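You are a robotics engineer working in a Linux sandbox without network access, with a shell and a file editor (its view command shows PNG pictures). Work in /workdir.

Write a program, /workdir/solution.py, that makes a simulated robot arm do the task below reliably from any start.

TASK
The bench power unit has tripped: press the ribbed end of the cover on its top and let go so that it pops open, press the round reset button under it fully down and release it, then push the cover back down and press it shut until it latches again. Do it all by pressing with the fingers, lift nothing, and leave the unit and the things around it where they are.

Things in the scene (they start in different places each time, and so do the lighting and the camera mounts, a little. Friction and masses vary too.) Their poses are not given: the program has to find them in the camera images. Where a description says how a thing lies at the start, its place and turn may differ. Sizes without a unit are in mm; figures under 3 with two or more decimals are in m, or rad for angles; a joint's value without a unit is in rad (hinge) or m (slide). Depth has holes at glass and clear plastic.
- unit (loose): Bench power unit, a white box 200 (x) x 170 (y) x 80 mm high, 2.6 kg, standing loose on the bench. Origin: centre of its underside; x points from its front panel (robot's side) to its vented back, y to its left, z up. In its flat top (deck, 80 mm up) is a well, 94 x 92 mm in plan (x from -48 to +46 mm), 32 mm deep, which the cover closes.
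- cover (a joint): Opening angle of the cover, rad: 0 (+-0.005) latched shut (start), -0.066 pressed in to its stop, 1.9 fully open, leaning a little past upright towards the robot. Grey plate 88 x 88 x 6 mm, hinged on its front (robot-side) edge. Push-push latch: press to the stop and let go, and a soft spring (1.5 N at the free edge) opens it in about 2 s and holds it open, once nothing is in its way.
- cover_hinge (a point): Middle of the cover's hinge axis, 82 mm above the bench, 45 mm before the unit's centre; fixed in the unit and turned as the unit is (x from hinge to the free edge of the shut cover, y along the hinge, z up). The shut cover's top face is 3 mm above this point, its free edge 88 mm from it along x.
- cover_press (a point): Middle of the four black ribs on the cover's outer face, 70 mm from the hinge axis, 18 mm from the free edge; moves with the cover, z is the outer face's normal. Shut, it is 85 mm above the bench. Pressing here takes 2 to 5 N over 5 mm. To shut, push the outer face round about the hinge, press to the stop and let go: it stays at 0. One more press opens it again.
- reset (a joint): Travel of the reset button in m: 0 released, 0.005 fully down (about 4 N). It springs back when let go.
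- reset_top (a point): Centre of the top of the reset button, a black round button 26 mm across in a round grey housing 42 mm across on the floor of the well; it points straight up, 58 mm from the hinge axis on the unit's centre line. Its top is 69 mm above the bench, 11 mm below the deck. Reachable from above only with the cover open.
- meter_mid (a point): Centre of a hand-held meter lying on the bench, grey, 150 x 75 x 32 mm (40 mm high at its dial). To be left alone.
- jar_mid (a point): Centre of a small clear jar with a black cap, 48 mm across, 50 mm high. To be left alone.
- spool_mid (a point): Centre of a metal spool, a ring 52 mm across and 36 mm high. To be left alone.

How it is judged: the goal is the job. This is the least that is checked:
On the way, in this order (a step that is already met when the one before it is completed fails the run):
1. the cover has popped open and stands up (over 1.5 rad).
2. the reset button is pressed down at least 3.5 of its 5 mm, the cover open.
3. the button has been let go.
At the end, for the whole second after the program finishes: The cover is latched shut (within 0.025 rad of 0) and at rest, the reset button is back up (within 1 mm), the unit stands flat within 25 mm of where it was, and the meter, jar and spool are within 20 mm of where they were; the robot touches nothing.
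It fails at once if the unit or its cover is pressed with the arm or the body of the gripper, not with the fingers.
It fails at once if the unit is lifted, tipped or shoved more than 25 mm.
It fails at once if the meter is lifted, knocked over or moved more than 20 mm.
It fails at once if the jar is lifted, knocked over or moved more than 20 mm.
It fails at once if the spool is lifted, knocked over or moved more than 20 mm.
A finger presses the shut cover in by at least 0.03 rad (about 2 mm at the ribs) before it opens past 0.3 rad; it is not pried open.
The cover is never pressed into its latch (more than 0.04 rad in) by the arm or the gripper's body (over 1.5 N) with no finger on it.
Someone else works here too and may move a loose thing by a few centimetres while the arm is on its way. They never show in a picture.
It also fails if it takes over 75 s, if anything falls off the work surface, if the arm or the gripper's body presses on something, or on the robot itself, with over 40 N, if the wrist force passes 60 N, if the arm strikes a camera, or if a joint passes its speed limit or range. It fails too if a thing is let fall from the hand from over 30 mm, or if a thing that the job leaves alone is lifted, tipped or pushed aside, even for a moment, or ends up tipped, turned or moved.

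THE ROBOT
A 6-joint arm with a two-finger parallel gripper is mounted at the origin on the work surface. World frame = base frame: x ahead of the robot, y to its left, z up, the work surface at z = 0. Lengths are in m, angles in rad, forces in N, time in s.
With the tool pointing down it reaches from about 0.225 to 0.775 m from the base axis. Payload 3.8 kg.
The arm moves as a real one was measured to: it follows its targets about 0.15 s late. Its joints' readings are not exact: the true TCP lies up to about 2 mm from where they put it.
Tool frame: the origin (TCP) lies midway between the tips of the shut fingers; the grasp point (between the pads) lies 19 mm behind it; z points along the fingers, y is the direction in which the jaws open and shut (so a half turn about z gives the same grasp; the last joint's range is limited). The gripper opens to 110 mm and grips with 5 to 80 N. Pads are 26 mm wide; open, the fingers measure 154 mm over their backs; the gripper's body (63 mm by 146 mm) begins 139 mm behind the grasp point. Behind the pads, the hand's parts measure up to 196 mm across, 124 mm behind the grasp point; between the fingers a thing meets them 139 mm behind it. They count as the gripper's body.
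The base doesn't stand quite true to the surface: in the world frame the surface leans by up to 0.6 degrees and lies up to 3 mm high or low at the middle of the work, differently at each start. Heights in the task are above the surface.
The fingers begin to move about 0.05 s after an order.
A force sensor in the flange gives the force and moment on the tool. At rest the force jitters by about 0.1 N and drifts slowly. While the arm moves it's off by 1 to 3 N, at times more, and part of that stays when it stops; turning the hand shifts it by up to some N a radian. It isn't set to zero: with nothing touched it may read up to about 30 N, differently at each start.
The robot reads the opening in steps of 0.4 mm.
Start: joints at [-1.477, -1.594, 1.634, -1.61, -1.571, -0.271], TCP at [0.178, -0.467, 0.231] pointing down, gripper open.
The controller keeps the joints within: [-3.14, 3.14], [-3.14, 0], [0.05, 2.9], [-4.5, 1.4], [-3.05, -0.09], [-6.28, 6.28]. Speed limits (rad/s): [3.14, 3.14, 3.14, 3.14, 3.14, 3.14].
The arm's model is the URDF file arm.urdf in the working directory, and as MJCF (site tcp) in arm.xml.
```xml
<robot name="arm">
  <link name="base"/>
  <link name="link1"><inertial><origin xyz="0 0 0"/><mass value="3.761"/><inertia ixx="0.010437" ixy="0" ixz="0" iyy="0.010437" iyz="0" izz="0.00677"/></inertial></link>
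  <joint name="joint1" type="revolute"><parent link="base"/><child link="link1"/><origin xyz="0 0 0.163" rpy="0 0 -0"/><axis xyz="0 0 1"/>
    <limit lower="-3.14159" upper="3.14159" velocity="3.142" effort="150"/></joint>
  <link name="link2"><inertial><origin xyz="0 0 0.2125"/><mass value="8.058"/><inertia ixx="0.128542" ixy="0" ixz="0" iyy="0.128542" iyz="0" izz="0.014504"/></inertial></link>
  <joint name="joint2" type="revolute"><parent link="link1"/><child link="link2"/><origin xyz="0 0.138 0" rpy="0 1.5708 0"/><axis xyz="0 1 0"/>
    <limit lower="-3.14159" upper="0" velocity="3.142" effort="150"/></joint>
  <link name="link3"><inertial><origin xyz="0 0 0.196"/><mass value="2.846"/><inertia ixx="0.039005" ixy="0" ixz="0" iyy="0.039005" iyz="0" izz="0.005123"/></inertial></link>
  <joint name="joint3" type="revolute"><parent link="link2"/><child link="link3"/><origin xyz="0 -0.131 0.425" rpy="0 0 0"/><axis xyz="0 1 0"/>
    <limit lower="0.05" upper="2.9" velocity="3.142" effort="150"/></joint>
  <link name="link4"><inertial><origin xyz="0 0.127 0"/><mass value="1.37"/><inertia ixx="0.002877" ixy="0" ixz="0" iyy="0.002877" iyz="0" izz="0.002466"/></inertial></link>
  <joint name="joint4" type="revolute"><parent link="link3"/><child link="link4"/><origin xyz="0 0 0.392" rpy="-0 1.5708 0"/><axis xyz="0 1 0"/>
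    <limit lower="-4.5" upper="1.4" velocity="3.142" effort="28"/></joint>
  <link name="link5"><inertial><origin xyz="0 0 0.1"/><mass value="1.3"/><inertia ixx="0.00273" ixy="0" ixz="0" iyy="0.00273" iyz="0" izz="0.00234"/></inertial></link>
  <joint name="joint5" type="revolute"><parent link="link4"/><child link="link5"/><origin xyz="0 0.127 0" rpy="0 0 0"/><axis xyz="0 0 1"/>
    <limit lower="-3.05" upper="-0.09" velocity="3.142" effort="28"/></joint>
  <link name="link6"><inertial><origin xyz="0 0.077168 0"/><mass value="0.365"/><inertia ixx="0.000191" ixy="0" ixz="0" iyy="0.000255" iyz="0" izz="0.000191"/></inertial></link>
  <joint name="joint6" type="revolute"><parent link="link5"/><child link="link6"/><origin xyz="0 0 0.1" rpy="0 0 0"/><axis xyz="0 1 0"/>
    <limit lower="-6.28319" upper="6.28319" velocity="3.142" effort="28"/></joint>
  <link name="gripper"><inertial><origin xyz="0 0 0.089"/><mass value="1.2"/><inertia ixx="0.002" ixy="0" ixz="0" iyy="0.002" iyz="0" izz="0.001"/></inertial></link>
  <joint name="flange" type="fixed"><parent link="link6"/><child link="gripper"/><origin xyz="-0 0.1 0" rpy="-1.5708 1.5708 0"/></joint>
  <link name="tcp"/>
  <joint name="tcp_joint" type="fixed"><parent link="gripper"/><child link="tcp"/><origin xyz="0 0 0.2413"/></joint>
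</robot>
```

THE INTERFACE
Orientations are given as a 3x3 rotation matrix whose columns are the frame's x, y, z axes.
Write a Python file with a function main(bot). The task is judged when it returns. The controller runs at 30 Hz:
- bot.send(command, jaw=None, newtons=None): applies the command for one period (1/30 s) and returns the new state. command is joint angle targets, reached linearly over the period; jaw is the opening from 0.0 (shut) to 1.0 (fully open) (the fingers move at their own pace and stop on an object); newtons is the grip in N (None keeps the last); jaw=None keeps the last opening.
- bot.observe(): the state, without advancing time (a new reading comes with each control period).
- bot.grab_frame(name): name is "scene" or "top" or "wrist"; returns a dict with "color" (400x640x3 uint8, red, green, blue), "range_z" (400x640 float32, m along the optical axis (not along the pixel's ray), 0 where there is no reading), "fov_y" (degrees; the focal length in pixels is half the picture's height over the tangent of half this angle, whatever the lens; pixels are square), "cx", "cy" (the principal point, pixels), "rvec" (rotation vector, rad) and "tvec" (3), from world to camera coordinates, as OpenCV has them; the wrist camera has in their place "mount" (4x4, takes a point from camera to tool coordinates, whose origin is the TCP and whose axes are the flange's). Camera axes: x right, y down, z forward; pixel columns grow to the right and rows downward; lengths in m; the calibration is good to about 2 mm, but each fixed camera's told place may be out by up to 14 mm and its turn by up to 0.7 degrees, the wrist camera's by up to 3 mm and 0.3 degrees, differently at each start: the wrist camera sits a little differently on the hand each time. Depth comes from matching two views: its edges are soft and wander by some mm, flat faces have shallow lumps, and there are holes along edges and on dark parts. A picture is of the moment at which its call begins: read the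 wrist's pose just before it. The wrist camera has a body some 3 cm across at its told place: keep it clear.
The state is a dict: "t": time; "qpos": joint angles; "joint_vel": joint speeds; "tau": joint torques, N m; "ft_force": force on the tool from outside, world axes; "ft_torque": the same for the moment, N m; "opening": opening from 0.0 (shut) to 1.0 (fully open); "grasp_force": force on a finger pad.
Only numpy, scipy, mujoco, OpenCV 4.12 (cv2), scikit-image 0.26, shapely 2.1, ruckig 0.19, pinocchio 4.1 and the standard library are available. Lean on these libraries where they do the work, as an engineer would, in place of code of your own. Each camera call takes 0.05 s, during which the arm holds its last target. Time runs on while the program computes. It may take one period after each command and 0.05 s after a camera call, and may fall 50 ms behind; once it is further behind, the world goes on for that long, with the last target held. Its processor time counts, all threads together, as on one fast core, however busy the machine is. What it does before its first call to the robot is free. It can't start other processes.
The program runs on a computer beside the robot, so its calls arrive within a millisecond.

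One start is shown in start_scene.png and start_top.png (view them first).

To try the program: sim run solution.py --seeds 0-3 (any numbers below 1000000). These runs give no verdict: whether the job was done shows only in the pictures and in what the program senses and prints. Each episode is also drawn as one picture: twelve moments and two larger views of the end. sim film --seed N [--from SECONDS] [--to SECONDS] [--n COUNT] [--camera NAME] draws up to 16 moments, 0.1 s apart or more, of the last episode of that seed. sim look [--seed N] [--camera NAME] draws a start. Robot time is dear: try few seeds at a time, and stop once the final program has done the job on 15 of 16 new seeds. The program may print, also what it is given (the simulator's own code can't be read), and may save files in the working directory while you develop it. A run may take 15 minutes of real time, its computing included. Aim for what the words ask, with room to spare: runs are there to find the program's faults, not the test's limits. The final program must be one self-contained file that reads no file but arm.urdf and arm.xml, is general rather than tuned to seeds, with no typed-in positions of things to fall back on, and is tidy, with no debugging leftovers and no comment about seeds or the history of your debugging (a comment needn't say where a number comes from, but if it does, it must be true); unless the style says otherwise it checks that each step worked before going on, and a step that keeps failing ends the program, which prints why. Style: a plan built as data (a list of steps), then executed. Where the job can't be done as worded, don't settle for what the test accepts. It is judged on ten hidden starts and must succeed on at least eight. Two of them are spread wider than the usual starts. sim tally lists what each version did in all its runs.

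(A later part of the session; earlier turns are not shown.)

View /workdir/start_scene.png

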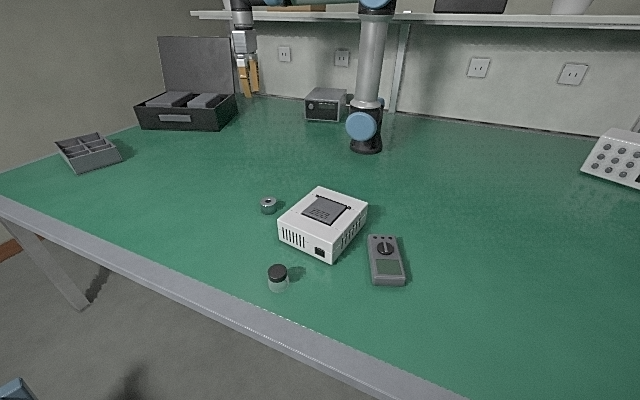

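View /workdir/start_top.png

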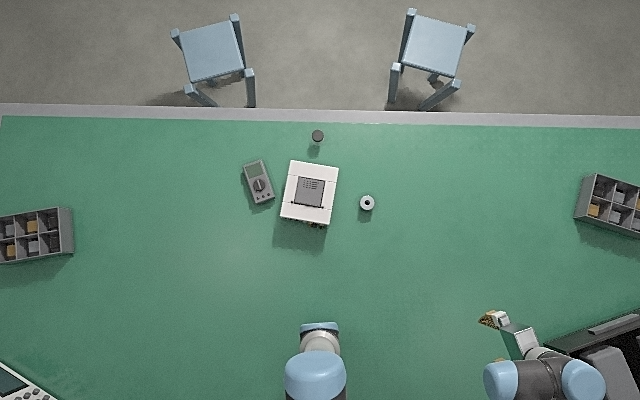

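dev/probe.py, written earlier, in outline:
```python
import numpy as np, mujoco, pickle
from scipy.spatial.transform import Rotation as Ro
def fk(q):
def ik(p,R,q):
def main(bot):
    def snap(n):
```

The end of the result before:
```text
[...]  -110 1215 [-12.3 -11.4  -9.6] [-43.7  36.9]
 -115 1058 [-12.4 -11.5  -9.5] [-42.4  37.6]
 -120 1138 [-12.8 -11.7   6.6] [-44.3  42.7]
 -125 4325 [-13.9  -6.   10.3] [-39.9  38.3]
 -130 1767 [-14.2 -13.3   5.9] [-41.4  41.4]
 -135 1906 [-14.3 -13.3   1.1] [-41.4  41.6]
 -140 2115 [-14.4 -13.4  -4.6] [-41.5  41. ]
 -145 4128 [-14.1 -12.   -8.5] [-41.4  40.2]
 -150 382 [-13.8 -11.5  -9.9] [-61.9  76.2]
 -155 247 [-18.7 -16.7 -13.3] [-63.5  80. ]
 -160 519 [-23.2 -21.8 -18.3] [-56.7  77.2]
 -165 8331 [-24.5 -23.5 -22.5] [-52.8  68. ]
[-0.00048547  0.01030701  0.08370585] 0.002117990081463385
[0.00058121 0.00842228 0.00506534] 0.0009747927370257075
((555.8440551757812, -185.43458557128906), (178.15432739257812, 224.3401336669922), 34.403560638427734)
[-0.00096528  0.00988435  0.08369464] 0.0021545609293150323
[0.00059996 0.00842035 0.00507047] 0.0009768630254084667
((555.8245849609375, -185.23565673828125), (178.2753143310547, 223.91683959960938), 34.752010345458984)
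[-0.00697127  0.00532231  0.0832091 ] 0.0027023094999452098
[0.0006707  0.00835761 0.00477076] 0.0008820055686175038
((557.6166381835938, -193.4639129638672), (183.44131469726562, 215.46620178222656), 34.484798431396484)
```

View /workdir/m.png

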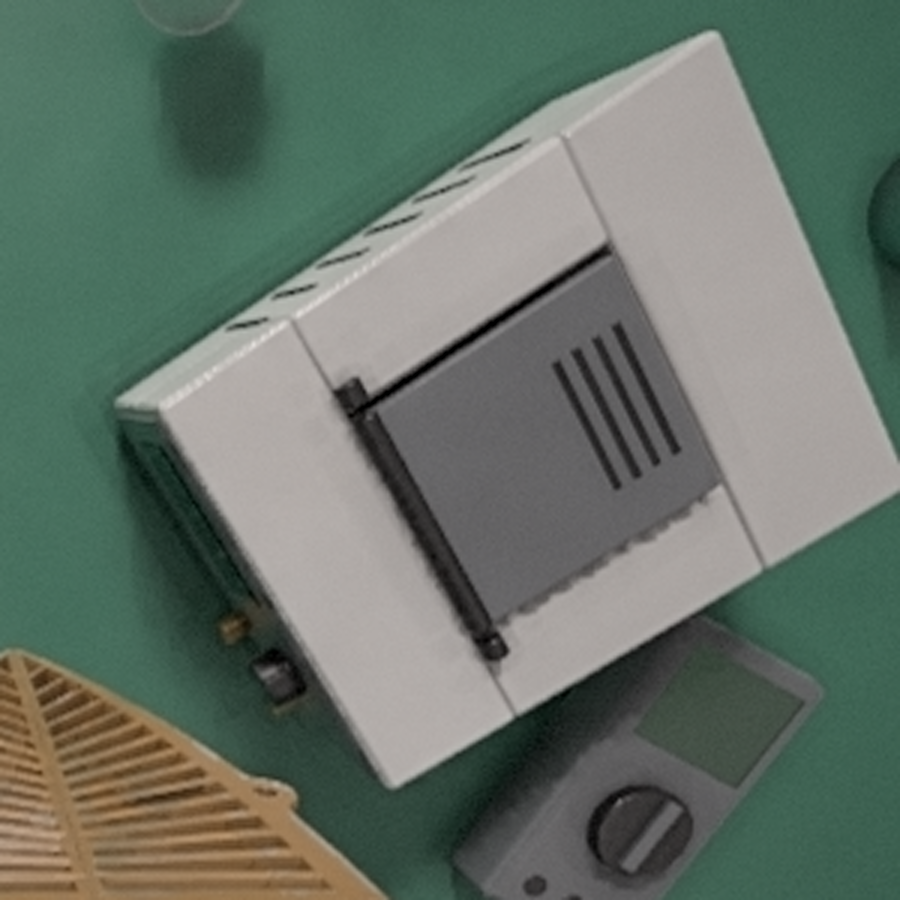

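```bash
cd /workdir; cat > solution.py <<'E'
"""Reset a tripped bench power unit: pop its cover, press the reset button, latch the cover again.

The job is the list PLAN at the end of this file. Each step is a list of actions and a check.
Places in the plan are given in the deck frame: origin in the middle of the unit's top face,
x from the hinge to the ribbed end of the cover, y along the hinge, z up. The top camera gives
a first idea of that frame, and the wrist camera measures it again before every contact.
All pressing is done with the tips of the shut fingers, pointing down, jaws along the hinge.
"""
from dataclasses import dataclass
from typing import Callable

import cv2
import mujoco
import numpy as np
import ruckig
from scipy.interpolate import make_interp_spline
from scipy.optimize import least_squares
from scipy.spatial.transform import Rotation

# The unit, from the task's description (m, deck frame).
DECK_HEIGHT = 0.080
DECK_HALF = np.array([0.100, 0.085])
HINGE = np.array([-0.045, 0.0, 0.002])
RIB_RADIUS = 0.070
RIBS = HINGE + [RIB_RADIUS, 0.0, 0.003]
BUTTON = np.array([HINGE[0] + 0.058, 0.0, -0.011])

DT = 1 / 30
SETTLE = 0.35
GRIP = 40.0
TIME_LIMIT = 75.0
UP = np.array([0.0, 0.0, 1.0])
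# Tool axes in the deck frame: this puts the wrist camera on the side away from the hinge.
TOOL_IN_DECK = np.diag([-1.0, 1.0, -1.0])
LOOKOUT = np.array([-0.050, 0.0, 0.130])

BUMP_FORCE = 15.0
STOP_FORCE = 11.0


class StepFailed(Exception):
    pass


@dataclass
class Deck:
    origin: np.ndarray
    yaw: float

    @property
    def axes(self):
        return Rotation.from_euler("z", self.yaw).as_matrix()

    def to_world(self, points):
        return np.asarray(points) @ self.axes.T + self.origin

    def to_local(self, points):
        return (np.asarray(points) - self.origin) @ self.axes


def profile(distance, speed, accel):
    """Jerk-limited progress from 0 to 1 over a distance, one sample per control period."""
    request = ruckig.InputParameter(1)
    request.target_position = [max(distance, 1e-6)]
    request.max_velocity, request.max_acceleration, request.max_jerk = [speed], [accel], [6 * accel]
    motion = ruckig.Trajectory(1)
    ruckig.Ruckig(1).calculate(request, motion)
    times = np.linspace(0, motion.duration, int(motion.duration / DT) + 2)[1:]
    return np.array([motion.at_time(t)[0][0] for t in times]) / request.target_position[0]


class Arm:
    def __init__(self, bot):
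        self.bot = bot
        self.model = mujoco.MjModel.from_xml_path("arm.xml")
        self.data = mujoco.MjData(self.model)
        self.site = self.model.site("tcp").id
        self.state = bot.observe()
        self.target = np.array(self.state["qpos"])

    def fk(self, q):
        self.data.qpos[:] = q
        mujoco.mj_kinematics(self.model, self.data)
        return self.data.site_xpos[self.site].copy(), self.data.site_xmat[self.site].reshape(3, 3).copy()

    def ik(self, position, axes):
        q, jacobian = self.target.copy(), np.zeros((6, 6))
        for _ in range(100):
            p, r = self.fk(q)
            error = np.r_[position - p, Rotation.from_matrix(axes @ r.T).as_rotvec()]
            if np.abs(error).max() < 1e-6:
                if np.all((self.model.jnt_range[:, 0] < q) & (q < self.model.jnt_range[:, 1])):
                    return q
                break
            mujoco.mj_comPos(self.model, self.data)
            mujoco.mj_jacSite(self.model, self.data, jacobian[:3], jacobian[3:], self.site)
            step = np.linalg.lstsq(jacobian, error, rcond=None)[0]
            q += step / max(1.0, np.abs(step).max() / 0.2)
        raise StepFailed(f"the arm cannot reach {np.round(position, 3)}")

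    def pose(self):
        return self.fk(self.bot.observe()["qpos"])

    def send(self, q):
        self.target = q
        self.state = self.bot.send(q, 0.0, GRIP)

    def hold(self, seconds):
        forces = []
        for _ in range(round(seconds / DT)):
            self.send(self.target)
            forces.append(self.state["ft_force"])
        return np.mean(forces[-4:], axis=0)

    def swing(self, position, axes):
        start = self.target
        change = self.ik(position, axes) - start
        for u in profile(np.abs(change).max(), 1.0, 2.0):
            self.send(start + u * change)

    def follow(self, points, axes, speed, guarded=True):
        start, start_axes = self.fk(self.target)
        turn = Rotation.from_matrix(axes @ start_axes.T).as_rotvec()
        points = np.vstack([start, points])
        along = np.r_[0, np.cumsum(np.linalg.norm(np.diff(points, axis=0), axis=1) + 1e-9)]
        curve = make_interp_spline(along / along[-1], points, k=min(2, len(points) - 1))
        rest = self.state["ft_force"]
        for u in profile(max(along[-1], 0.15 * np.linalg.norm(turn)), speed, 0.6):
            self.send(self.ik(curve(u), Rotation.from_rotvec(u * turn).as_matrix() @ start_axes))
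            if guarded and np.linalg.norm(self.state["ft_force"] - rest) > BUMP_FORCE:
                self.target = np.array(self.state["qpos"])
                raise StepFailed("the hand bumped into something")

    def press(self, depth):
        rest = self.hold(SETTLE)
        position, axes = self.fk(self.target)
        trace = []
        for down in np.arange(0, depth, 0.005 * DT):
            self.send(self.ik(position - down * UP, axes))
            trace.append((self.fk(self.state["qpos"])[0][2], (self.state["ft_force"] - rest)[2]))
            if trace[-1][1] > STOP_FORCE:
                self.hold(0.3)
                return np.array(trace)
        raise StepFailed("the fingers met no stop")


class View:
    """One camera picture, with a world point for each pixel (NaN where there is no depth)."""

    def __init__(self, arm, camera):
        tool_position, tool_axes = arm.pose()
        frame = arm.bot.grab_frame(camera)
        if camera == "wrist":
            self.axes = tool_axes @ frame["mount"][:3, :3]
            self.eye = tool_axes @ frame["mount"][:3, 3] + tool_position
        else:
            self.axes = Rotation.from_rotvec(np.ravel(frame["rvec"])).as_matrix().T
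            self.eye = -self.axes @ np.ravel(frame["tvec"])
        depth = np.where(frame["range_z"] > 0, frame["range_z"], np.nan)
        self.focal = depth.shape[0] / 2 / np.tan(np.radians(frame["fov_y"]) / 2)
        self.centre = np.array([frame["cx"], frame["cy"]])
        rows, columns = np.indices(depth.shape)
        self.rays = np.dstack([(columns - frame["cx"]) / self.focal, (rows - frame["cy"]) / self.focal,
                               np.ones(depth.shape)]) @ self.axes.T
        self.points = self.eye + self.rays * depth[..., None]
        self.grey = cv2.cvtColor(frame["color"], cv2.COLOR_RGB2GRAY).astype(np.float32)
        self.height = self.points[..., 2] - self.bench_level()

    def bench_level(self):
        sample = self.points[::8, ::8].reshape(-1, 3)
        sample = sample[np.abs(sample[:, 2]) < 0.035]
        if len(sample) < 100:
            raise StepFailed("the bench is not in view")
        design = np.c_[sample[:, :2], np.ones(len(sample))]
        plane = least_squares(lambda c: design @ c - sample[:, 2], [0, 0, np.median(sample[:, 2])],
                              loss="cauchy", f_scale=0.003).x
        return self.points[..., :2] @ plane[:2] + plane[2]

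    def on_level(self, mask, z):
        rays = self.rays[mask]
        return self.eye + rays * ((z - self.eye[2]) / rays[:, 2:])

    def brightness(self, points):
        seen = (points - self.eye) @ self.axes
        pixels = (seen[..., :2] / seen[..., 2:] * self.focal + self.centre).astype(np.float32)
        return cv2.remap(self.grey, pixels, None, cv2.INTER_LINEAR)

    def deck_high_patches(self):
        mask = np.uint8(np.abs(self.height - DECK_HEIGHT) < 0.018)
        mask = cv2.morphologyEx(mask, cv2.MORPH_CLOSE, np.ones((3, 3)))
        mask = cv2.morphologyEx(mask, cv2.MORPH_OPEN, np.ones((5, 5)))
        count, labels, stats, _ = cv2.connectedComponentsWithStats(mask)
        order = np.argsort(-stats[:, cv2.CC_STAT_AREA])
        return [labels == i for i in order if i and stats[i, cv2.CC_STAT_AREA] > 500]


def spot_deck(view):
    found = []
    for patch in view.deck_high_patches():
        z = np.nanmedian(view.points[patch][:, 2])
        outline = view.on_level(patch, z)[:, :2]
        centre, size, degrees = cv2.minAreaRect(outline.astype(np.float32))
        yaw = np.radians(degrees) + (np.pi / 2 if size[0] < size[1] else 0)
        if np.dot([np.cos(yaw), np.sin(yaw)], centre) < 0:
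            yaw -= np.pi
        misfit = np.abs(np.sort(size)[::-1] - 2 * DECK_HALF).max()
        if misfit < 0.035 and np.hypot(*centre) < 0.85:
            found.append((np.median(view.grey[patch]), Deck(np.r_[centre, DECK_HEIGHT], yaw)))
    if not found:
        raise StepFailed("nothing of the unit's size is in the top camera's picture")
    return max(found, key=lambda item: item[0])[1]


def measure_deck(view, guess):
    patches = view.deck_high_patches()
    if not patches:
        raise StepFailed("the unit is not in the wrist camera's picture")
    patch = patches[0]
    white = patch & (view.grey >= np.median(view.grey[patch]))
    z = np.nanmedian(view.points[white][:, 2])
    border = patch & ~cv2.erode(np.uint8(patch), np.ones((3, 3))).astype(bool)
    beside_drop = cv2.dilate(np.uint8(view.height < 0.036), np.ones((13, 13))).astype(bool)
    edge = view.on_level(border & beside_drop, z)
    if len(edge) < 200:
        raise StepFailed("too little of the unit's outline is in view")

    def outside(x):
        local = Deck(np.r_[x[:2], z], x[2]).to_local(edge)[:, :2]
        return (np.abs(local) - DECK_HALF).max(axis=1) - x[3]

    x = np.r_[guess.origin[:2], guess.yaw, 0.0]
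    for scale in (0.02, 0.002):
        x = least_squares(outside, x, loss="cauchy", f_scale=scale, x_scale=[1, 1, 10, 1]).x
    if np.mean(np.abs(outside(x)) < 0.004) < 0.6 or abs(x[3]) > 0.006:
        raise StepFailed("the outline in view is not the unit's")
    return Deck(np.r_[x[:2], z], x[2])


def cover_angle(view, deck):
    x, y, z = (deck.to_local(view.points.reshape(-1, 3)) - HINGE).T
    radius = np.hypot(x, z)
    on_cover = (np.abs(y) < 0.035) & (radius > 0.035) & (radius < 0.080) & (z > -0.006) & ((x > 0) | (z > 0.015))
    if on_cover.sum() < 150:
        raise StepFailed("the cover is not in view")
    return float(np.median(np.arctan2(z, x)[on_cover]))


class Job:
    def __init__(self, bot):
        self.arm = Arm(bot)
        self.deck = None
        self.view = None
        self.trace = None

    @property
    def tool_axes(self):
        return self.deck.axes @ TOOL_IN_DECK

    def spot(self):
        self.deck = spot_deck(View(self.arm, "top"))
        self.arm.swing(self.deck.to_world(LOOKOUT), self.tool_axes)

    def move(self, points, speed=0.2, guarded=True):
        self.arm.follow(self.deck.to_world(np.atleast_2d(points)), self.tool_axes, speed, guarded)

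    def align(self, point):
        for _ in range(4):
            self.move(point)
            self.arm.hold(SETTLE)
            self.view = View(self.arm, "wrist")
            before, self.deck = self.deck, measure_deck(self.view, self.deck)
            print(round(self.arm.state["t"], 2), np.round(self.deck.origin * 1e3, 1), round(self.deck.yaw, 4))
            if np.linalg.norm(self.deck.origin - before.origin) < 0.005 and abs(self.deck.yaw - before.yaw) < 0.04:
                return
        raise StepFailed("the unit's place does not settle")

    def wait(self, seconds):
        self.arm.hold(seconds)

    def press(self, point):
        self.move(point + 0.006 * UP, 0.05)
        self.trace = self.arm.press(0.018)
        self.move(point + 0.008 * UP, 0.1, guarded=False)

    def report(self):
        print("cover", cover_angle(self.view, self.deck))


@dataclass
class Step:
    name: str
    actions: list
    check: Callable
    tries: int = 3


ARC = [HINGE + RIB_RADIUS * np.array([np.cos(a), 0, np.sin(a)]) for a in np.linspace(1.75, 0.2, 9)]
PLAN = [
    Step("find the unit", [(Job.spot,), (Job.align, LOOKOUT)], Job.report),
    Step("open", [(Job.align, RIBS + 0.02 * UP), (Job.press, RIBS),
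                  (Job.move, [RIBS + [0.035, 0, 0.035], [0.060, 0, 0.100], [0.02, 0, 0.130], LOOKOUT]),
                  (Job.wait, 1.0), (Job.align, LOOKOUT)], Job.report),
    Step("reset", [(Job.align, BUTTON + 0.03 * UP), (Job.press, BUTTON), (Job.move, BUTTON + 0.03 * UP),
                   (Job.align, LOOKOUT)], Job.report),
    Step("shut", [(Job.move, HINGE + [-0.062, 0, 0.125]), (Job.move, HINGE + [-0.062, 0, 0.066]),
                  (Job.move, ARC, 0.06), (Job.press, RIBS), (Job.wait, 0.5), (Job.align, LOOKOUT)], Job.report),
]


def main(bot):
    job = Job(bot)
    for step in PLAN:
        for action, *arguments in step.actions:
            action(job, *arguments)
        step.check(job)
E
cat > dev/tail.py <<'E'


import pickle as _pk, time as _tm
_main = main
class _Bot:
    def __init__(s, b): s.b=b; s.log=[]; s.frames=[]
    def send(s,q,*a,**k):
        st=s.b.send(q,*a,**k); s.log.append((np.array(q),st)); return st
    def observe(s): return s.b.observe()
    def grab_frame(s,n):
        st=s.b.observe(); f=s.b.grab_frame(n); s.frames.append((n,st,f)); return f
def main(bot):
    b=_Bot(bot)
    try: _main(b)
    finally:
        key=int(abs(b.frames[0][2]['tvec'][0])*1e6)
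        print('log',key); _pk.dump((b.log,b.frames),open(f'dev/log_{key}.pkl','wb'))
E
cat > dev/run.sh <<'E'
cd /workdir; cat solution.py dev/tail.py > dev/logged.py; sim run dev/logged.py --seeds $1
E
sh dev/run.sh 0
```

```text
seed 0: ran (34.4 s)
  peaks (forces smoothed over 0.04 s; joint_speed as a share of its limit): {'wrist_N': 16.72, 'joint_speed': 0.31}
  printed:
    2.08 [ 558.4 -181.9   84.2] -0.968
    2.87 [ 558.2 -182.    84.3] -0.9643
    cover 0.05039473613360744
    4.42 [ 558.4 -184.1   83.9] -0.9674
    12.57 [ 558.1 -182.    84.3] -0.9692
    cover 1.836482679397267
    14.08 [ 558.2 -183.8   84. ] -0.969
    21.33 [ 558.3 -182.3   84.3] -0.9684
    cover 1.8444801656996666
    33.05 [ 558.3 -182.1   84.3] -0.9667
    cover 0.040410355972965835
    log 24979
seed 0 drawn, picture: /workdir/pics/film_2_0.png
1 run
```

```bash
cd /workdir; cat > dev/plot.py <<'E'
import sys,pickle,numpy as np,cv2
sys.path.insert(0,'dev')
from probe import fk
log,fr=pickle.load(open(f'dev/log_{sys.argv[1]}.pkl','rb'))
t=np.array([s['t'] for q,s in log]); F=np.array([s['ft_force'] for q,s in log])
P=np.array([fk(s['qpos'])[0] for q,s in log]); C=np.array([fk(q)[0] for q,s in log])
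try:
  import matplotlib; matplotlib.use('Agg'); import matplotlib.pyplot as plt
  fig,a=plt.subplots(3,1,figsize=(14,11)); a[0].plot(t,F-F[100]); a[0].grid(); a[1].plot(t,P[:,2],t,C[:,2]); a[1].grid()
  k=P[:,2]<.1; a[2].plot(P[k,2]*1e3,F[k,2]-F[100,2],'.-'); a[2].grid(); plt.tight_layout(); plt.savefig('m.png')
except ImportError:
  print('no mpl')
  for i in range(0,len(t),2):
    if P[i,2]<.1: print(f'{t[i]:.2f} {P[i,2]*1e3:.2f} {C[i,2]*1e3:.2f}',np.round(F[i]-F[100],1))
I=[f['color'][...,::-1] for n,s,f in fr[2:8]]
cv2.imwrite('m2.png',np.vstack([np.hstack(I[i:i+2]) for i in range(0,6,2)]))
E
python3 dev/plot.py 24979
```

View /workdir/m2.png

View /workdir/pics/film_2_0.png

```text
no mpl
4.97 97.97 94.89 [-0.3 -0.9  0.6]
5.03 96.24 94.87 [-0.4 -1.1  0.1]
5.10 95.40 94.87 [-0.7 -1.   0.2]
5.17 95.05 94.87 [-0.8 -1.6  0.6]
5.23 94.97 94.87 [-0.5 -1.2  1. ]
5.30 94.88 94.87 [-0.4 -0.8  0.7]
5.37 94.87 94.87 [-0.2 -1.   0.9]
5.43 94.88 94.53 [-0.6 -0.8  0.7]
5.50 94.75 94.20 [-0.8 -1.1  0.6]
5.57 94.51 93.87 [-0.7 -1.3  0.9]
5.63 94.21 93.53 [-0.8 -0.9  0.9]
5.70 93.86 93.20 [-0.7 -0.9  0.8]
5.77 93.57 92.87 [-0.3 -1.1  0.6]
5.83 93.22 92.53 [-0.4 -1.   0.5]
5.90 92.89 92.20 [-0.4 -1.1  1. ]
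5.97 92.56 91.87 [-0.2 -1.2  1.1]
6.03 92.21 91.53 [-0.3 -0.8  0.7]
6.10 91.89 91.20 [-0.3 -0.4  0.8]
6.17 91.54 90.87 [-0.7 -0.7  0.8]
6.23 91.21 90.53 [-0.5 -1.   0.7]
6.30 90.90 90.20 [-0.6 -1.   0.6]
6.37 90.54 89.87 [-0.4 -0.9  0.6]
6.43 90.20 89.53 [-0.5 -0.9  0.7]
6.50 89.88 89.20 [-0.5 -0.7  0.7]
6.57 89.56 88.87 [-0.6 -1.2  0.5]
6.63 89.21 88.53 [-0.5 -0.6  0.8]
6.70 88.89 88.20 [-0.1 -0.7  0.9]
6.77 88.56 87.87 [-0.5 -0.9  0.6]
6.83 88.23 87.53 [-0.8 -0.6  0.8]
6.90 87.86 87.20 [-0.9 -0.9  1.3]
6.97 87.56 86.87 [-0.8 -0.8  0.7]
7.03 87.21 86.53 [-0.3 -1.2  0.6]
7.10 86.90 86.20 [-0.6 -0.4  0.8]
7.17 86.56 85.87 [-0.6 -0.4  1.5]
7.23 86.28 85.53 [-0.7 -0.2  2.1]
7.30 85.97 85.20 [-0.7 -0.6  2. ]
7.37 85.65 84.87 [-0.7 -0.5  2. ]
7.43 85.34 84.53 [-0.6 -0.7  2.1]
7.50 85.01 84.20 [-0.5 -1.   2.2]
7.57 84.69 83.87 [-0.4 -0.7  2.2]
7.63 84.33 83.53 [-0.4 -0.7  2.3]
7.70 84.04 83.20 [-0.5 -0.6  2.2]
7.77 83.72 82.87 [-0.3 -0.6  2.3]
7.83 83.35 82.53 [-0.5 -0.5  2.5]
7.90 83.02 82.20 [-0.4 -0.4  2.3]
7.97 82.71 81.87 [-0.5 -0.7  2.2]
8.03 82.37 81.53 [-0.5 -1.   2.2]
8.10 82.04 81.20 [-0.2 -0.2  3.2]
8.17 81.78 80.87 [-0.9 -0.4  3.9]
8.23 81.50 80.53 [-0.9 -0.3  5.1]
8.30 81.23 80.20 [-1.1 -0.2  5.7]
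8.37 80.99 79.87 [-1.8 -0.4  6.7]
8.43 80.72 79.53 [-2.3 -0.2  7.9]
8.50 80.45 79.20 [-2.1  0.4  8.8]
8.57 80.21 78.87 [-2.5  0.6  9.8]
8.63 79.95 78.53 [-2.9  0.4 10.4]
8.70 79.69 78.20 [-3.3  0.8 11.9]
8.77 79.43 78.20 [-3.4  1.1 12.7]
8.83 79.27 78.20 [-3.9  1.2 13.4]
8.90 79.23 78.20 [-4.1  1.3 13.5]
8.97 79.21 78.20 [-4.1  1.2 13.9]
9.03 79.21 78.22 [-3.9  1.3 13.9]
9.10 79.23 78.75 [-4.1  1.5 13.6]
9.17 79.40 80.72 [-3.6  1.  12.5]
9.23 80.21 84.31 [-2.8  0.4  8.7]
9.30 82.02 88.63 [-0.8 -1.   1.8]
9.37 84.93 92.71 [-0.1 -0.8  0.4]
9.43 88.63 95.57 [-0.8 -0.4  1.3]
9.50 92.12 96.71 [-1.  -0.5  0.9]
9.57 94.62 96.87 [-0.6 -0.7  1.4]
9.63 95.97 96.93 [-0.4 -0.5  1.2]
9.70 96.59 97.41 [-1.  -0.5  1. ]
9.77 97.01 98.76 [-1.5  0.   1. ]
9.83 97.82 101.47 [-1.2  0.3  1. ]
9.90 99.45 106.02 [-2.   0.7  0.2]
14.47 98.91 92.76 [-0.2 -0.9  1.4]
14.53 96.00 89.48 [-0.  -0.6  1.3]
14.60 92.81 86.20 [-0.4 -0.5  0.7]
14.67 89.62 82.95 [-0.4 -0.9  0.9]
14.73 86.39 80.32 [-0.6 -1.1  0.9]
14.80 83.43 79.13 [-0.4 -1.1  0.9]
14.87 81.10 78.96 [-0.8 -1.1 -0.3]
14.93 79.87 78.96 [-0.3 -1.1  0.3]
15.00 79.31 78.96 [-0.6 -1.   0.4]
15.07 79.10 78.96 [-0.5 -0.7  0.7]
15.13 79.02 78.96 [-0.5 -0.7  0.9]
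15.20 78.98 78.96 [-0.7 -1.1  0.8]
15.27 78.96 78.79 [-0.4 -1.   0.9]
15.33 78.91 78.46 [-0.5 -0.8  0.7]
15.40 78.71 78.12 [-0.6 -1.   0.8]
15.47 78.43 77.79 [-0.5 -1.   0.6]
15.53 78.13 77.46 [-0.7 -1.1  0.6]
15.60 77.80 77.12 [-0.4 -1.5  0.9]
15.67 77.48 76.79 [-0.1 -1.   0.4]
15.73 77.14 76.46 [ 0.  -0.7  0.8]
15.80 76.80 76.12 [-0.3 -0.7  0.5]
15.87 76.46 75.79 [-0.4 -0.5  0.6]
15.93 76.14 75.46 [-0.2 -0.5  0.7]
16.00 75.79 75.12 [-0.3 -0.6  0.9]
16.07 75.47 74.79 [-0.2 -1.   0.5]
16.13 75.13 74.46 [-0.5 -0.7  0.6]
16.20 74.78 74.12 [-0.4 -1.   0.4]
16.27 74.50 73.79 [-0.4 -1.2  0.9]
16.33 74.12 73.46 [-0.6 -0.8  0.9]
16.40 73.81 73.12 [-1.  -1.   0.8]
16.47 73.47 72.79 [-0.8 -0.9  0.8]
16.53 73.16 72.46 [-0.7 -0.7  0.9]
16.60 72.82 72.12 [-0.4 -0.9  0.9]
16.67 72.47 71.79 [-0.5 -0.6  0.8]
16.73 72.16 71.46 [-0.5 -0.3  0.8]
16.80 71.80 71.12 [-0.2 -0.7  0.7]
16.87 71.48 70.79 [-0.2 -0.7  0.5]
16.93 71.15 70.46 [-0.  -1.1  0.7]
17.00 70.80 70.12 [-0.4 -1.1  0.8]
17.07 70.52 69.79 [-0.6 -1.1  1.8]
17.13 70.22 69.46 [-0.7 -0.6  2.4]
17.20 69.91 69.12 [-0.6 -1.   2.2]
17.27 69.59 68.79 [-0.8 -0.7  2.2]
17.33 69.25 68.46 [-0.9 -0.7  2.3]
17.40 68.94 68.12 [-1.2 -0.9  2.7]
17.47 68.61 67.79 [-0.9 -1.2  2.7]
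17.53 68.31 67.46 [-1.  -0.8  2.2]
17.60 67.98 67.12 [-1.3 -0.9  2.4]
17.67 67.64 66.79 [-1.6 -0.8  3.1]
17.73 67.35 66.46 [-1.5 -0.4  2.9]
17.80 67.03 66.12 [-1.4 -0.1  3.6]
17.87 66.69 65.79 [-1.4 -0.4  3.7]
17.93 66.39 65.46 [-1.4 -0.1  4.1]
18.00 66.05 65.12 [-1.4  0.   4.3]
18.07 65.73 64.79 [-1.4  0.2  4.7]
18.13 65.42 64.46 [-1.6 -0.1  4.7]
18.20 65.18 64.12 [-2.2  0.1  6.9]
18.27 64.97 63.79 [-2.9  0.7  9.1]
18.33 64.80 63.46 [-3.3  0.6 11.5]
18.40 64.61 63.29 [-4.1  1.2 13.8]
18.47 64.50 63.29 [-4.8  1.4 15.3]
18.53 64.45 63.29 [-5.1  1.6 16.4]
18.60 64.43 63.29 [-5.5  1.7 16.8]
18.67 64.41 63.29 [-5.5  1.7 16.5]
18.73 64.44 63.44 [-5.2  2.  16.8]
18.80 64.51 64.52 [-5.1  1.7 15.4]
18.87 64.83 67.23 [-3.8  1.1 11.1]
18.93 65.83 71.09 [-0.9 -0.3  3. ]
19.00 68.13 75.18 [-1.2 -1.6  2. ]
19.07 71.40 78.58 [-1.1 -1.2 -0.2]
19.13 74.86 80.44 [-0.7 -1.3  0.3]
19.20 77.78 80.94 [-0.9 -0.9  0.9]
19.27 79.56 80.98 [-0.9 -0.7  0.2]
19.33 80.44 81.50 [-0.9 -1.  -0.5]
19.40 80.97 83.47 [-0.8 -1.3 -0.6]
19.47 82.01 87.23 [-1.  -1.  -0.5]
19.53 84.26 91.96 [-0.6 -0.9 -0.4]
19.60 87.74 96.68 [ 0.1 -0.4 -0.7]
19.67 91.97 100.45 [-0.8 -0.3 -0.6]
19.73 96.15 102.41 [-0.8 -0.8  0.8]
19.80 99.43 102.94 [-0.7 -0.4  0.5]
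26.18 99.36 96.47 [-1.2 -0.2  1.8]
26.25 98.09 95.45 [-1.  -0.3  2. ]
26.32 96.80 95.29 [-1.  -0.4  1.2]
26.38 95.95 95.29 [-1.3 -0.8  1.2]
26.45 95.56 95.29 [-1.1 -0.4  1.5]
26.52 95.42 95.29 [-1.3 -0.1  1.6]
26.58 95.37 95.29 [-1.4 -0.2  1.6]
26.65 95.35 95.29 [-1.  -0.5  1.6]
26.72 95.34 95.12 [-1.  -0.3  1.5]
26.78 95.29 94.79 [-1.  -0.7  1.7]
26.85 95.08 94.46 [-1.7 -0.3  1.7]
26.92 94.81 94.12 [-1.1 -0.4  1.5]
26.98 94.53 93.79 [-1.3 -0.8  1.6]
27.05 94.21 93.46 [-1.1 -0.6  1.8]
27.12 93.88 93.12 [-0.5 -0.3  1.2]
27.18 93.56 92.79 [-0.7 -0.7  1.8]
27.25 93.22 92.46 [-0.4 -0.8  1.3]
27.32 92.90 92.12 [-0.4 -0.4  1.4]
27.38 92.56 91.79 [-0.5 -0.6  1.5]
27.45 92.25 91.46 [-0.4 -0.8  1.9]
27.52 91.92 91.12 [-0.1 -0.3  2.1]
27.58 91.60 90.79 [-0.2 -0.7  2.1]
27.65 91.27 90.46 [-0.4 -0.9  1.9]
27.72 90.93 90.12 [-0.3 -0.7  1.6]
27.78 90.60 89.79 [-0.4 -0.6  2. ]
27.85 90.28 89.46 [-0.8 -1.   1.9]
27.92 89.97 89.12 [-0.3 -1.2  2. ]
27.98 89.61 88.79 [-0.7 -1.2  1.9]
28.05 89.28 88.46 [-0.5 -1.1  2.3]
28.12 88.94 88.12 [-0.6 -1.   2.1]
28.18 88.63 87.79 [-0.4 -1.1  1.9]
28.25 88.27 87.46 [-0.4 -1.2  1.6]
28.32 87.96 87.12 [-0.5 -0.8  1.9]
28.38 87.65 86.79 [-0.  -1.2  2.2]
28.45 87.30 86.46 [-0.4 -1.1  2.1]
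28.52 86.99 86.12 [-0.2 -1.7  2.2]
28.58 86.66 85.79 [ 0.3 -1.2  1.8]
28.65 86.33 85.46 [ 0.5 -1.5  2.2]
28.72 85.99 85.12 [ 0.3 -1.   2.3]
28.78 85.64 84.79 [-0.1 -1.1  2.4]
28.85 85.33 84.46 [ 0.2 -1.1  2.1]
28.92 84.99 84.12 [-0.1 -1.4  2.1]
28.98 84.70 83.79 [ 0.2 -1.1  2.3]
29.05 84.33 83.46 [-0.3 -1.   2.5]
29.12 84.00 83.12 [ 0.3 -1.3  2.4]
29.18 83.68 82.79 [-0.4 -1.4  2.3]
29.25 83.33 82.46 [-0.5 -1.2  2.3]
29.32 83.00 82.12 [-0.1 -1.4  2.6]
29.38 82.68 81.79 [-0.  -1.6  2.2]
29.45 82.33 81.46 [-0.3 -1.1  2.3]
29.52 82.04 81.12 [-0.4 -0.7  3.3]
29.58 81.77 80.79 [-0.7 -0.8  4.2]
29.65 81.50 80.46 [-0.6 -0.8  4.5]
29.72 81.25 80.12 [-1.  -0.8  5.7]
29.78 81.00 79.79 [-1.4 -0.2  7.1]
29.85 80.72 79.46 [-1.2  0.1  7.7]
29.92 80.47 79.12 [-1.9  0.3  9. ]
29.98 80.21 78.79 [-1.7  0.4 10.3]
30.05 79.94 78.46 [-2.4  0.6 11.1]
30.12 79.70 78.12 [-2.8  0.4 12.4]
30.18 79.45 77.96 [-3.1  0.5 13.8]
30.25 79.26 77.96 [-3.5  1.  14.1]
30.32 79.13 77.96 [-3.7  0.9 14.7]
30.38 79.14 77.96 [-3.6  1.  14.4]
30.45 79.11 77.96 [-3.7  1.  14.9]
30.52 79.12 78.12 [-3.4  0.9 14.9]
30.58 79.17 79.30 [-3.5  0.7 14.2]
30.65 79.63 82.27 [-2.9  0.6 12. ]
30.72 80.97 86.49 [-2.  -0.1  6. ]
30.78 83.34 90.96 [-0.2 -0.3  0.6]
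30.85 86.82 94.68 [-0.2 -0.2  0.1]
30.92 90.62 96.72 [-0.4 -1.3  0.3]
30.98 93.79 97.27 [-0.4 -1.   0.9]
31.05 95.78 97.29 [-0.4 -0.7  0.1]
31.12 96.70 97.29 [-0.4 -1.2 -0. ]
31.18 97.05 97.29 [-0.4 -0.9  0.3]
31.25 97.20 97.29 [ 0.  -0.9 -0.3]
31.32 97.27 97.29 [-0.2 -0.8  0.1]
31.38 97.28 97.29 [-0.1 -0.7  0.2]
31.45 97.29 97.29 [-0.  -1.   0.2]
31.52 97.29 97.29 [-0.1 -1.  -0. ]
31.58 97.30 97.44 [-0.2 -0.8 -0.1]
31.65 97.36 98.47 [-0.1 -1.1 -0. ]
31.72 97.79 101.26 [-0.1 -0.7 -0.4]
31.78 99.20 106.26 [ 0.4 -0.8 -0.5]
```

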